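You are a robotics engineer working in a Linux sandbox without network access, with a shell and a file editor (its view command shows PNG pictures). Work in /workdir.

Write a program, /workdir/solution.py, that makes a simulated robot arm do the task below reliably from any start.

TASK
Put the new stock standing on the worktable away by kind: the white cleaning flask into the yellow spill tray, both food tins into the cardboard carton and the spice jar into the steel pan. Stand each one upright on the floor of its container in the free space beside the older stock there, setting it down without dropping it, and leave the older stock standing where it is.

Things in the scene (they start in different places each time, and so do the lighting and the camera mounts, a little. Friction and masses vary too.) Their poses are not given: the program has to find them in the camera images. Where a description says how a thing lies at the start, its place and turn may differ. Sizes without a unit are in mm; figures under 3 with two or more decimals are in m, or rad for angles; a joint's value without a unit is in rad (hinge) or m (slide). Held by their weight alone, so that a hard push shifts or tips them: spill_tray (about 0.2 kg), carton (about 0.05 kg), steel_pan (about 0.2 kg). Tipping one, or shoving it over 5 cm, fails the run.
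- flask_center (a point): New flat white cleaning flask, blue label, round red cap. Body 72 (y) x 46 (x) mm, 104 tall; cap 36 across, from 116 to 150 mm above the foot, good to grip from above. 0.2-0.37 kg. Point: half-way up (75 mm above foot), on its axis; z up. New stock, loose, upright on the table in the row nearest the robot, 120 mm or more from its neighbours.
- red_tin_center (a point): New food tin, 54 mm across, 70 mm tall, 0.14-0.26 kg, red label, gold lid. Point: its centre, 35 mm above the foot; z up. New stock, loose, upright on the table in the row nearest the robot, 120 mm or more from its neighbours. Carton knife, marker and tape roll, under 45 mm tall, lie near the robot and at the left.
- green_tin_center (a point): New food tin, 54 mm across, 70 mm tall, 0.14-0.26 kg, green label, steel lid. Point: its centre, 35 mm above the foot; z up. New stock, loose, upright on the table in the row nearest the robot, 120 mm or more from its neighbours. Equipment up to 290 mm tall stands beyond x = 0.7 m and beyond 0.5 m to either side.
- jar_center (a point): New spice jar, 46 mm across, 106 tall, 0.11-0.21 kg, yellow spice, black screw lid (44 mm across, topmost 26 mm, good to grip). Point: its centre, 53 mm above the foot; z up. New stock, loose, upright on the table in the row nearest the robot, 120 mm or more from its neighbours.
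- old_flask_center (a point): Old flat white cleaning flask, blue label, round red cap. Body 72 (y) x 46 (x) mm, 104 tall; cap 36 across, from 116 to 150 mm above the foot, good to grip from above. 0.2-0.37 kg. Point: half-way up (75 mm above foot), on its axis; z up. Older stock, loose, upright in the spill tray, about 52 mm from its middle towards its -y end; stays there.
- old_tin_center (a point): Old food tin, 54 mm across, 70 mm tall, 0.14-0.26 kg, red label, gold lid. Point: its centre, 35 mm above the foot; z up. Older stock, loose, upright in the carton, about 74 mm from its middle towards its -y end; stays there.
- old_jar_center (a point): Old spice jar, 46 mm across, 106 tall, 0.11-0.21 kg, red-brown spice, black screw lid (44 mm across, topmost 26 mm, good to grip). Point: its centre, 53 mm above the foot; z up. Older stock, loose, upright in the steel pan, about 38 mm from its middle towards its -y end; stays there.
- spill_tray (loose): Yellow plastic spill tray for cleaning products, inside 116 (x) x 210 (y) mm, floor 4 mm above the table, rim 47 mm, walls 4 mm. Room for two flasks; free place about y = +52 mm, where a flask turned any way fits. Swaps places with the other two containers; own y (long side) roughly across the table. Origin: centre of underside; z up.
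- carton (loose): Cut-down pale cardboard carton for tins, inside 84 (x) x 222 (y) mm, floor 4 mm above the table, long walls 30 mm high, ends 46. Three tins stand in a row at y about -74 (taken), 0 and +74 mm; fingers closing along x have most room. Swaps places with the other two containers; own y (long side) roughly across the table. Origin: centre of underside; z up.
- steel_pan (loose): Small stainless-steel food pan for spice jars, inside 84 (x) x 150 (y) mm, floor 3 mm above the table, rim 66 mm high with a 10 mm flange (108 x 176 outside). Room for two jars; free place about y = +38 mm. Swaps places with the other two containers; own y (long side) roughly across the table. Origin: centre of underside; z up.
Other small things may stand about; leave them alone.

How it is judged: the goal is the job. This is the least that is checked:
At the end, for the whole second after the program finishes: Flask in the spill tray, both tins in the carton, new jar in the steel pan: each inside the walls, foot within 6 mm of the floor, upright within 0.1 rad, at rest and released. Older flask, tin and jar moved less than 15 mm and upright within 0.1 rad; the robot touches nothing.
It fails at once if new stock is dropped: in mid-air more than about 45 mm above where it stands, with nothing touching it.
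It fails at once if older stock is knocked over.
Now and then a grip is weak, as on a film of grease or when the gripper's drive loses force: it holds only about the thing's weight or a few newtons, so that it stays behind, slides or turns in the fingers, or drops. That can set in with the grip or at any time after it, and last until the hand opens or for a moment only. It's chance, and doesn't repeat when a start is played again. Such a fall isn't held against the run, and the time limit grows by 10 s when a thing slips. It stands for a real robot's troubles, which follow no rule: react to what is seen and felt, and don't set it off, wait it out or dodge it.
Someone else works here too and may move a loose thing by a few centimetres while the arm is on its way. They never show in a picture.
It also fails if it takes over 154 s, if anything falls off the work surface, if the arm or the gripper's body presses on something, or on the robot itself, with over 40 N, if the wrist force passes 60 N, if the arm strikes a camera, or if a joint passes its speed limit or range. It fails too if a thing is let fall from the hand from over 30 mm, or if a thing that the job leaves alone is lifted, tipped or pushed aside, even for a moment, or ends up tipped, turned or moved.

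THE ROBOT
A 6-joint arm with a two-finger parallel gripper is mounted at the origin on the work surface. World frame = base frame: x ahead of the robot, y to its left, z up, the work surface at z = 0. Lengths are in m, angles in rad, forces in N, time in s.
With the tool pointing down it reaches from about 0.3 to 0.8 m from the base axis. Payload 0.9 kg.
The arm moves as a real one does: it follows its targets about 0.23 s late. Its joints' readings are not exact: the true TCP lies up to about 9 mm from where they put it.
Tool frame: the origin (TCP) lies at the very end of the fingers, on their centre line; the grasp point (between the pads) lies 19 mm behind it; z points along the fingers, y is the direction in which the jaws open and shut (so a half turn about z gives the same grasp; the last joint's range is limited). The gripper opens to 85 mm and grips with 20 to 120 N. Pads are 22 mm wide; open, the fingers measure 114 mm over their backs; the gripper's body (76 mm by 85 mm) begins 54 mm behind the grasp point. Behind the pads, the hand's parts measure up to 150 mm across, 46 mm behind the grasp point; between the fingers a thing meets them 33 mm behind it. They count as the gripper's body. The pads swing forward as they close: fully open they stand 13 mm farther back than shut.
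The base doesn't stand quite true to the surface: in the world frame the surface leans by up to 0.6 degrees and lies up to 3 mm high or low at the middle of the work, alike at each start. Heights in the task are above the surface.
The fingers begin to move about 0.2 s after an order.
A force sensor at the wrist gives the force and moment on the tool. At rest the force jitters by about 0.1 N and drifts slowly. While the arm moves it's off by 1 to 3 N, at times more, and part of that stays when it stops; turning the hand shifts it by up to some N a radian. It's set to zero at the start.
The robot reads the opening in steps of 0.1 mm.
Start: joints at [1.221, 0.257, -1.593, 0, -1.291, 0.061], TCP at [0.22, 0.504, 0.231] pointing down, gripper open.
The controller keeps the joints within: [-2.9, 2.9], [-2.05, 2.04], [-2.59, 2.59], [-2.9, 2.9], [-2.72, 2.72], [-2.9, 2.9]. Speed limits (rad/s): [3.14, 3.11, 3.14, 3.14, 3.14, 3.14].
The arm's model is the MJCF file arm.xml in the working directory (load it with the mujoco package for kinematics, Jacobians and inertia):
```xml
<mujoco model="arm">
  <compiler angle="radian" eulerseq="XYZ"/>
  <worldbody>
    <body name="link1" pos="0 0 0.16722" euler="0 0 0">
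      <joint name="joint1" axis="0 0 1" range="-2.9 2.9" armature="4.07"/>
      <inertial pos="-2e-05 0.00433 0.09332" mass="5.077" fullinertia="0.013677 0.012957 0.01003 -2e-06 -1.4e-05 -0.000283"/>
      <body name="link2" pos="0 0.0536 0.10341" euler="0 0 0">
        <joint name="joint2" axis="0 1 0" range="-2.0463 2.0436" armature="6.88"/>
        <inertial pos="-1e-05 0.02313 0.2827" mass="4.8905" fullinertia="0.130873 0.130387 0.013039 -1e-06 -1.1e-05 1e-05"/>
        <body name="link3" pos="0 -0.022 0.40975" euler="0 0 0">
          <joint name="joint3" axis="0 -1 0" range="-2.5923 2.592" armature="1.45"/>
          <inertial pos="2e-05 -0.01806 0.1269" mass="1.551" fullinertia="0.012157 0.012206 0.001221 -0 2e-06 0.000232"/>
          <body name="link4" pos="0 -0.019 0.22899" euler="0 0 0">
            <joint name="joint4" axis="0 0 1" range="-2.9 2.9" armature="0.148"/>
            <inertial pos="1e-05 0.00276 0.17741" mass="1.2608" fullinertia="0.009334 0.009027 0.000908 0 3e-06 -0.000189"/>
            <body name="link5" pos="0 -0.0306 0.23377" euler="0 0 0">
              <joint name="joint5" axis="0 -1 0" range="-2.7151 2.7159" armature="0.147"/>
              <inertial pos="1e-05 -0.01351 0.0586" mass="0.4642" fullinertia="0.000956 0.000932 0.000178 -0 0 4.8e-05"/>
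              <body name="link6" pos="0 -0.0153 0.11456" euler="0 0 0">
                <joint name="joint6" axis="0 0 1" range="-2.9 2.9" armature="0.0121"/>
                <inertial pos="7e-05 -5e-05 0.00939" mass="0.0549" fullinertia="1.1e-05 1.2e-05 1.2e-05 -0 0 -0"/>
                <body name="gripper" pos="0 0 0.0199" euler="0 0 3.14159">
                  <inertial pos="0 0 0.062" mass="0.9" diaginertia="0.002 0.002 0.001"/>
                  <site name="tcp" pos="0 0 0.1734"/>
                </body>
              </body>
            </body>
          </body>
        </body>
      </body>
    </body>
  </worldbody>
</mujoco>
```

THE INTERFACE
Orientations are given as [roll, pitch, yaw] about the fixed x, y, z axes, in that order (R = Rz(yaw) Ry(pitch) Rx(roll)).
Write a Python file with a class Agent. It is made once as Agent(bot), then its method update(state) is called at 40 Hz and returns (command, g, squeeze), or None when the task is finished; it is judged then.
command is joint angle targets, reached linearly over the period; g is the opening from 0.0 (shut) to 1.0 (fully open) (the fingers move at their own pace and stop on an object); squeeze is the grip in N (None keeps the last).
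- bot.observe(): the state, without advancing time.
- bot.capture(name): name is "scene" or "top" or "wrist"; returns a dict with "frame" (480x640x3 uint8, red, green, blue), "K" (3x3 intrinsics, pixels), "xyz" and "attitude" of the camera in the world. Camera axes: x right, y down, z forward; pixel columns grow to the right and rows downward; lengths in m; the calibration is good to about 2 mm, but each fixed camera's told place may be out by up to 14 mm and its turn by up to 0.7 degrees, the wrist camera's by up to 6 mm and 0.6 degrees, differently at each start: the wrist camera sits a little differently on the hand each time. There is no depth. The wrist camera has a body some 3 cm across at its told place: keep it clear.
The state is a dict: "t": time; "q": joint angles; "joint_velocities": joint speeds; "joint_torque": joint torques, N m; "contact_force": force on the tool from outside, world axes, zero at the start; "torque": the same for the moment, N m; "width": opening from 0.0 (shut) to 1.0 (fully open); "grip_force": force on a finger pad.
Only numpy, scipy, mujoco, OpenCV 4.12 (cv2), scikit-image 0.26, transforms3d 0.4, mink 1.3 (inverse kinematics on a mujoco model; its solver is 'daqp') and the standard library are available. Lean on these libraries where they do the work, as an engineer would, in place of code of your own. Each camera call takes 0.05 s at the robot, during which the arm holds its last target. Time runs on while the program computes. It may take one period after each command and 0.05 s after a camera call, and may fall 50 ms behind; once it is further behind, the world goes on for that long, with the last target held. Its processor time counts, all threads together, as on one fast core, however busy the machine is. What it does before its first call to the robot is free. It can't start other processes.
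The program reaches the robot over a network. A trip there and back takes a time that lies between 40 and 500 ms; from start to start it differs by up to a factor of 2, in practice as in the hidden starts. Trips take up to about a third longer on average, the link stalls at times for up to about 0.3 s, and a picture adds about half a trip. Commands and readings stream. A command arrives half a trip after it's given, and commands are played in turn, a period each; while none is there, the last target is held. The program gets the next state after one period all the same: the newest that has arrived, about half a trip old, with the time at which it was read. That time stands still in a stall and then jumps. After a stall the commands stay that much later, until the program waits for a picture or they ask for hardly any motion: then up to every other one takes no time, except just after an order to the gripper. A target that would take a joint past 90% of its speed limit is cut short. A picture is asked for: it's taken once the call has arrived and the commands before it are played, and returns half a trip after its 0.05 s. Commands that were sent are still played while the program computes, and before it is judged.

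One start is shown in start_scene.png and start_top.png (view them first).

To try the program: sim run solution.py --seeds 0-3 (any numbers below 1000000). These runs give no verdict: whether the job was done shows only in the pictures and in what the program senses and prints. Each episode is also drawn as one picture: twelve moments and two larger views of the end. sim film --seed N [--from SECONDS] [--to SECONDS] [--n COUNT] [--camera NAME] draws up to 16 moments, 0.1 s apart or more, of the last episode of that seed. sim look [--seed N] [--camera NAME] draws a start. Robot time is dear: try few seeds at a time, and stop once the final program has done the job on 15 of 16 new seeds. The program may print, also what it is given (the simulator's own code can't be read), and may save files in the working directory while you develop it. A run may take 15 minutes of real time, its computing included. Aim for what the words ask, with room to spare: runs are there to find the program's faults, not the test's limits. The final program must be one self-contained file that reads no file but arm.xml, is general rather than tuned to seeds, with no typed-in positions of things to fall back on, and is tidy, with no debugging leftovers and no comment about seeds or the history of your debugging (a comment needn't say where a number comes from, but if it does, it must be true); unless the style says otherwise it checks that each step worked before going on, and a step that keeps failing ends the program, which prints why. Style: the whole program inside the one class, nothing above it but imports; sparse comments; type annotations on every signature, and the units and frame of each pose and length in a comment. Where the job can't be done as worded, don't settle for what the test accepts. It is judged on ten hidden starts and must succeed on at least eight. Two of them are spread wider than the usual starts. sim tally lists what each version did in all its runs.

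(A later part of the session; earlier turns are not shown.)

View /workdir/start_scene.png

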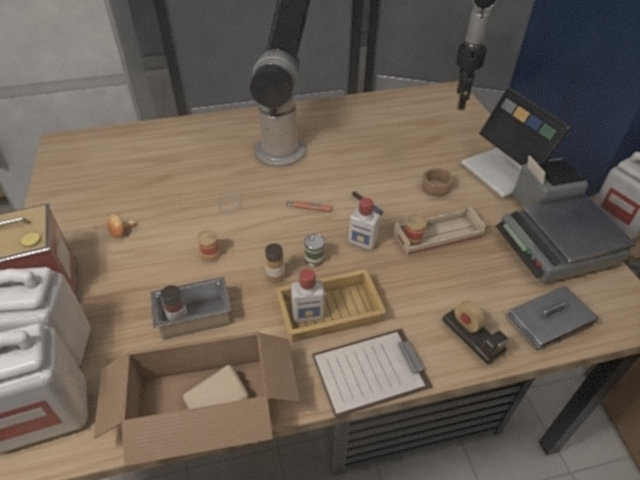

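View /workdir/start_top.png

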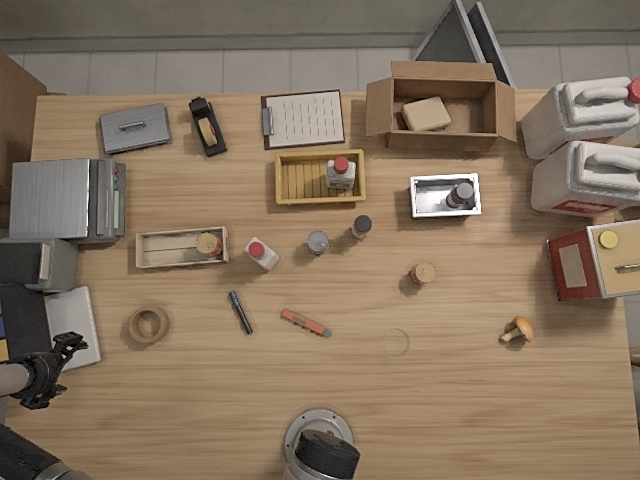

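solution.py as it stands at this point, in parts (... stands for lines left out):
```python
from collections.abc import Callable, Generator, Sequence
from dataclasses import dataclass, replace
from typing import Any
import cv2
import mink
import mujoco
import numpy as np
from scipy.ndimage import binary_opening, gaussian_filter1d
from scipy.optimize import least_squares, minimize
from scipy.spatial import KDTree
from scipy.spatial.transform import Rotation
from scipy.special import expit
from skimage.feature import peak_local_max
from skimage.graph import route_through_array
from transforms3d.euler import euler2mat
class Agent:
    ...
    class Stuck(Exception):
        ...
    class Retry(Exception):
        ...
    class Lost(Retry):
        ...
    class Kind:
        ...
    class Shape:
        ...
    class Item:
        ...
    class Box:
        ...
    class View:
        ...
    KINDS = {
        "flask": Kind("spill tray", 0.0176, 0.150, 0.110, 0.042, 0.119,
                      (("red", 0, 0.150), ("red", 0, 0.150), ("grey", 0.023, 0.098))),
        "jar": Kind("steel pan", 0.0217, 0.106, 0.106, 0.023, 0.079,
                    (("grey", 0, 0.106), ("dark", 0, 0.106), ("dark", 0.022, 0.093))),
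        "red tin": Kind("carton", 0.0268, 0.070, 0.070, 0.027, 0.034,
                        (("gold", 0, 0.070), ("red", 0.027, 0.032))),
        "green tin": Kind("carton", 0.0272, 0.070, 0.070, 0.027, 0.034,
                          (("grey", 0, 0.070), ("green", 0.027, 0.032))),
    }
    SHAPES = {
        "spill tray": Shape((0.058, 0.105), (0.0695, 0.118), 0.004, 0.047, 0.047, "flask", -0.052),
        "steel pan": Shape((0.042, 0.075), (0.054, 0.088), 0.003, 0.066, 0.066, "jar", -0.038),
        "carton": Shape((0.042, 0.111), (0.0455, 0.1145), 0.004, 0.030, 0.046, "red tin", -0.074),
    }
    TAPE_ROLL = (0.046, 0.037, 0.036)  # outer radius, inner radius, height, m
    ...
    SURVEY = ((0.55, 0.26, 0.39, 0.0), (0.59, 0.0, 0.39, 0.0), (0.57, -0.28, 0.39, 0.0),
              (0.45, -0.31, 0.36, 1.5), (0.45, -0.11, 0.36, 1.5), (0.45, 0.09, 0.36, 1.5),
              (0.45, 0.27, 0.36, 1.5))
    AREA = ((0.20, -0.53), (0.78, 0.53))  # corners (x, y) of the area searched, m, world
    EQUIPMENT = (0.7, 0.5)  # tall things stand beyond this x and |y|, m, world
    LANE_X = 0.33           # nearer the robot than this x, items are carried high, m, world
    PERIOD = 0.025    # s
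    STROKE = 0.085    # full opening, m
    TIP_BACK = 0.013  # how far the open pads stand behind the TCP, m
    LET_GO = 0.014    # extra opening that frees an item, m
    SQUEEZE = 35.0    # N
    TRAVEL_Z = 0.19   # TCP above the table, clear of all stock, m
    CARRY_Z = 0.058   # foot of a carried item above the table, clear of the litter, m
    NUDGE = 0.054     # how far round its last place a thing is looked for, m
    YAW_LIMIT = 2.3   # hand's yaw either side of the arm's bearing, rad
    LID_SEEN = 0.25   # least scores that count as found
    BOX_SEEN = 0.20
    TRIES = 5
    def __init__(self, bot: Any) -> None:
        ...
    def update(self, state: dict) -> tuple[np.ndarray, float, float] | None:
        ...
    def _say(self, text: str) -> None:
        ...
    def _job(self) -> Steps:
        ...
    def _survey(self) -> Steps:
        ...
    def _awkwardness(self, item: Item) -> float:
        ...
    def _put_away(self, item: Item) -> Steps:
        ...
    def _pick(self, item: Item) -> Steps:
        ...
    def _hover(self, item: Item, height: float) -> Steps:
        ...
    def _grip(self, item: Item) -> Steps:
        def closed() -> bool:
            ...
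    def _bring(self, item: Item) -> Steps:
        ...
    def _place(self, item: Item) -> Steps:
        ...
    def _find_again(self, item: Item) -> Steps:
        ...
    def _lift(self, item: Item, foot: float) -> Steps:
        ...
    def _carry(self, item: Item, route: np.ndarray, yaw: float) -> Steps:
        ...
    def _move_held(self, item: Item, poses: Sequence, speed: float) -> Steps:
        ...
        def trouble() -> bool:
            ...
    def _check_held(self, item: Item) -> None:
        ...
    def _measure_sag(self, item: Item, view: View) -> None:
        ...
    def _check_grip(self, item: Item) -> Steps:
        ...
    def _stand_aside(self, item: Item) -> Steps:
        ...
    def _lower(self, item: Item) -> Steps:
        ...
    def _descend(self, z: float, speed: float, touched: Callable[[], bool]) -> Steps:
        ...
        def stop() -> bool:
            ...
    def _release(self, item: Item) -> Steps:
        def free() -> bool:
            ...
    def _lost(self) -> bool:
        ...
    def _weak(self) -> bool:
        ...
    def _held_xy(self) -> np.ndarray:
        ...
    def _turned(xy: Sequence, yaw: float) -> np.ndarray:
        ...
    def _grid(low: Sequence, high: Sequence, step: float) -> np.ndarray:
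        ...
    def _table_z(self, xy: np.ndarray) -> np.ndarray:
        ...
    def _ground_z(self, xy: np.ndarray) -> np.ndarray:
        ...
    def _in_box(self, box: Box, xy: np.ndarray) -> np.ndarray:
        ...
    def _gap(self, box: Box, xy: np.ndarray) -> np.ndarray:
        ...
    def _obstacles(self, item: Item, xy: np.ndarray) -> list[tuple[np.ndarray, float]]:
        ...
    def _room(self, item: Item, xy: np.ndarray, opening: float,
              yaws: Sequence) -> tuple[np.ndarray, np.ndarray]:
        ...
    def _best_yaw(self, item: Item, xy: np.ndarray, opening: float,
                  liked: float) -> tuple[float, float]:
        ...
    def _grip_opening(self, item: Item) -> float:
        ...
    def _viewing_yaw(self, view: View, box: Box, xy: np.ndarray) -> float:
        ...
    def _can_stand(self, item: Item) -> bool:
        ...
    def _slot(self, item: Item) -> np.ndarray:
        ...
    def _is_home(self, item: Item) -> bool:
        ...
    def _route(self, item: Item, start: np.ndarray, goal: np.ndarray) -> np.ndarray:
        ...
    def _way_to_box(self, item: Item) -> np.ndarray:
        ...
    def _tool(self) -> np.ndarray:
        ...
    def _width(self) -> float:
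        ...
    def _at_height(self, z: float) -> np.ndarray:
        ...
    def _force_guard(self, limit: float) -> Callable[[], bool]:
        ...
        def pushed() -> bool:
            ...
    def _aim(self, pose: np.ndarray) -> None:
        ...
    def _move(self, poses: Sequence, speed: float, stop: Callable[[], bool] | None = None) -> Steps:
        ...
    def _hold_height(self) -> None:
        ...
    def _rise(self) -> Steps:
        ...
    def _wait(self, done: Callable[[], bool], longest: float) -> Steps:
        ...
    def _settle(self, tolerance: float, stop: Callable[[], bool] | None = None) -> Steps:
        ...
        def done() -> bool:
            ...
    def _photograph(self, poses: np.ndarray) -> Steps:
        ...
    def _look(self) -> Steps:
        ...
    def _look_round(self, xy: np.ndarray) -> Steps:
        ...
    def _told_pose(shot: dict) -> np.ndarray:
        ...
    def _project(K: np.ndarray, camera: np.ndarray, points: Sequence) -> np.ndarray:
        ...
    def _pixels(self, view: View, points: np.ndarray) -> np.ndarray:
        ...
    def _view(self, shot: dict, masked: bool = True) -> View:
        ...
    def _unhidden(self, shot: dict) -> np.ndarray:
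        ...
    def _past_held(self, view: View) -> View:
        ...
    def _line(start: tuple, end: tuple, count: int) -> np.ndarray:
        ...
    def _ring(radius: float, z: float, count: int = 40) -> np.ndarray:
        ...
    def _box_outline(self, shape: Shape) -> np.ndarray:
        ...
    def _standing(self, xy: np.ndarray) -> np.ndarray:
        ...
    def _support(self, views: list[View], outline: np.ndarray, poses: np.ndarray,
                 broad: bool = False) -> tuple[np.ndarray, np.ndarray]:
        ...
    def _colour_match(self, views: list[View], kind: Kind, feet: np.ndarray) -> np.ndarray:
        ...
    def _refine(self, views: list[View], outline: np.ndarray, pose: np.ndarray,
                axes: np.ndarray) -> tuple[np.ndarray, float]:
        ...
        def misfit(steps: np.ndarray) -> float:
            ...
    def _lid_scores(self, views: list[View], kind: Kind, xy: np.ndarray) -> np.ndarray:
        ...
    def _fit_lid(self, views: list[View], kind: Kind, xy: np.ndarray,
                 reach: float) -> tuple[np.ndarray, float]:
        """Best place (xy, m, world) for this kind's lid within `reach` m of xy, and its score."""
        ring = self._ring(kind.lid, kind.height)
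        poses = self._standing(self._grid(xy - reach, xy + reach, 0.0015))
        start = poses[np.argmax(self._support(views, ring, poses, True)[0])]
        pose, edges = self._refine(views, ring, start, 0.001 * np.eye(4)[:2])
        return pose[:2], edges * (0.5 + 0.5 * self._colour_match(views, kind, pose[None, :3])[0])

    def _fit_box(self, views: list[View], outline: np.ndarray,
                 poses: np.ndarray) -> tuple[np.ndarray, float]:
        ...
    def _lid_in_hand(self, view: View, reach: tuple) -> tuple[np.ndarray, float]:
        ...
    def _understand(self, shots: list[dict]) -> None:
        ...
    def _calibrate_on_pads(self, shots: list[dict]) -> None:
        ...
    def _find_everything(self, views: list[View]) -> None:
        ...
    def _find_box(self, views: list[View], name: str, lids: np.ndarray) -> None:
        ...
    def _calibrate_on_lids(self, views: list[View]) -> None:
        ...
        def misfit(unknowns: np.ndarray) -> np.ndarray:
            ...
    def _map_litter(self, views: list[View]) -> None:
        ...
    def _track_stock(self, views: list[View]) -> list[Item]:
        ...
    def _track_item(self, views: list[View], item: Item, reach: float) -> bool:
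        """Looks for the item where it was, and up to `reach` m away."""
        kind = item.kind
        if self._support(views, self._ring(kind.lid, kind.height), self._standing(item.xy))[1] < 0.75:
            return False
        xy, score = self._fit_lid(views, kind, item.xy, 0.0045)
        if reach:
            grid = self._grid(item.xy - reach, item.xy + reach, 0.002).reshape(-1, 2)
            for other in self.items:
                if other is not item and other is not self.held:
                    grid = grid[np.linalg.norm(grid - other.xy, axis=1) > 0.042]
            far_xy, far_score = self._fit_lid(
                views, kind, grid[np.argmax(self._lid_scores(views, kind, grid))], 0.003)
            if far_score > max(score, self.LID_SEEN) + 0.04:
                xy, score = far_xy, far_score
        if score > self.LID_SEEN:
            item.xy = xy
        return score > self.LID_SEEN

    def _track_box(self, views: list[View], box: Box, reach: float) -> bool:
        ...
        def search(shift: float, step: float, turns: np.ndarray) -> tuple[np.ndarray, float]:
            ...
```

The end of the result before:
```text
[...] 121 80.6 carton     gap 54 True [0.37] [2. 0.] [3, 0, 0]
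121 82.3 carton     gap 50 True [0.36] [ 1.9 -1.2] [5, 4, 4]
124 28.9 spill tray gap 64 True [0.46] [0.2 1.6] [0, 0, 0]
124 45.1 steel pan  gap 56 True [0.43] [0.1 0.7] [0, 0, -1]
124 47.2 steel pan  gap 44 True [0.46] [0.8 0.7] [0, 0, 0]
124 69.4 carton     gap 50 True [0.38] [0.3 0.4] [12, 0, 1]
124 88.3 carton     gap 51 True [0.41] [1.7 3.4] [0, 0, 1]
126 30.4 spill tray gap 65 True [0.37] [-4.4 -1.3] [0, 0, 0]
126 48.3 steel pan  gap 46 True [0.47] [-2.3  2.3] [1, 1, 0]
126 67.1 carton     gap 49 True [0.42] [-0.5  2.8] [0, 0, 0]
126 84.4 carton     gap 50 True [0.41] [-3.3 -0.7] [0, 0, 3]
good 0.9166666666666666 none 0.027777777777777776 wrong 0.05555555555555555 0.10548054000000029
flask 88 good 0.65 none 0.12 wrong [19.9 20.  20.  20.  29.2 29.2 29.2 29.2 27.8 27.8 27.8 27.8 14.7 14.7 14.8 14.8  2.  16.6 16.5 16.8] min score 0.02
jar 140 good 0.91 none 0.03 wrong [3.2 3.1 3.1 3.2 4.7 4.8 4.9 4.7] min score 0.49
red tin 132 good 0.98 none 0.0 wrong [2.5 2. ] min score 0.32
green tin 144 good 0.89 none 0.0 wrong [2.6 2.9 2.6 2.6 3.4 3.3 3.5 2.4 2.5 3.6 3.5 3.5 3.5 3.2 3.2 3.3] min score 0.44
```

```bash
cd /workdir; python - <<'E'
s=open('solution.py').read()
a="""        if self._support(views, self._ring(kind.lid, kind.height), self._standing(item.xy))[1] < 0.75:
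"""
assert a in s
s=s.replace(a,"""        ring = self._ring(kind.lid, kind.height)
        if self._support(views, ring, self._standing(item.xy))[1] < 0.75:
""")
open('solution.py','w').write(s)
E
sim run solution.py --seeds 2000-2007
```

```text
seed 2000: ran (102.39 s, 2.99 s of it while the program computed)
  peaks (forces smoothed over 0.04 s; joint_speed as a share of its limit): {'wrist_N': 16.56, 'joint_speed': 0.42}; upsets: ['flask was moved 18 mm at 20.9 s']
  printed:
      41.4 s  the flask stands in the spill tray
      60.7 s  the jar stands in the steel pan
      80.3 s  the red tin stands in the carton
     100.9 s  the green tin stands in the carton
seed 2001: ran (107.12 s, 2.76 s of it while the program computed)
  peaks (forces smoothed over 0.04 s; joint_speed as a share of its limit): {'wrist_N': 16.18, 'joint_speed': 0.44}
  printed:
      24.1 s  flask: the grip is weak
      28.3 s  flask: the grip is weak
      45.4 s  the flask stands in the spill tray
      51.7 s  jar: the grip is weak
      69.6 s  the jar stands in the steel pan
      88.4 s  the red tin stands in the carton
     105.6 s  the green tin stands in the carton
seed 2002: ran (109.87 s, 2.88 s of it while the program computed)
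  peaks (forces smoothed over 0.04 s; joint_speed as a share of its limit): {'wrist_N': 13.9, 'joint_speed': 0.44}
  printed:
      39.8 s  the flask stands in the spill tray
      60.0 s  the jar stands in the steel pan
      68.0 s  red tin: the grip weakened
      84.6 s  the red tin stands in the carton
     108.3 s  the green tin stands in the carton
seed 2003: ran (111.68 s, 2.87 s of it while the program computed)
  peaks (forces smoothed over 0.04 s; joint_speed as a share of its limit): {'wrist_N': 16.78, 'joint_speed': 0.44}
  printed:
      39.9 s  the flask stands in the spill tray
      60.6 s  jar: not standing in the steel pan
      65.7 s  the jar stands in the steel pan
      90.5 s  the red tin stands in the carton
     110.1 s  the green tin stands in the carton
seed 2004: ran (106.57 s, 2.71 s of it while the program computed)
  peaks (forces smoothed over 0.04 s; joint_speed as a share of its limit): {'wrist_N': 17.0, 'joint_speed': 0.44}; upsets: ['flask was moved 35 mm at 19.8 s']
  printed:
      26.4 s  flask: the grip is weak
      30.5 s  flask: the grip is weak
      46.0 s  the flask stands in the spill tray
      66.3 s  the jar stands in the steel pan
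      84.8 s  the red tin stands in the carton
     105.1 s  the green tin stands in the carton
seed 2005: ran (91.94 s, 2.97 s of it while the program computed)
  peaks (forces smoothed over 0.04 s; joint_speed as a share of its limit): {'wrist_N': 18.24, 'joint_speed': 0.44}; upsets: ['flask was moved 27 mm at 19.3 s']
  printed:
      35.6 s  the flask stands in the spill tray
      57.7 s  the jar stands in the steel pan
      74.3 s  the red tin stands in the carton
      90.5 s  the green tin stands in the carton
seed 2006: ran (112.61 s, 2.66 s of it while the program computed)
  peaks (forces smoothed over 0.04 s; joint_speed as a share of its limit): {'wrist_N': 17.38, 'joint_speed': 0.43}; upsets: ['flask was moved 24 mm at 22.0 s']
  printed:
      28.9 s  flask: the grip is weak
      48.5 s  the flask stands in the spill tray
      70.6 s  the jar stands in the steel pan
      90.4 s  the red tin stands in the carton
     111.1 s  the green tin stands in the carton
seed 2007: ran (97.47 s, 2.65 s of it while the program computed)
  peaks (forces smoothed over 0.04 s; joint_speed as a share of its limit): {'wrist_N': 15.62, 'joint_speed': 0.45}; upsets: ['flask was moved 34 mm at 19.1 s']
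  printed:
      35.9 s  the flask stands in the spill tray
      56.1 s  the jar stands in the steel pan
      76.2 s  the red tin stands in the carton
      96.0 s  the green tin stands in the carton
seed 2000 drawn, picture: /workdir/pics/film_40_2000.png
seed 2001 drawn, picture: /workdir/pics/film_40_2001.png
seed 2002 drawn, picture: /workdir/pics/film_40_2002.png
seed 2003 drawn, picture: /workdir/pics/film_40_2003.png
seed 2004 drawn, picture: /workdir/pics/film_40_2004.png
seed 2005 drawn, picture: /workdir/pics/film_40_2005.png
seed 2006 drawn, picture: /workdir/pics/film_40_2006.png
seed 2007 drawn, picture: /workdir/pics/film_40_2007.png
8 run
```

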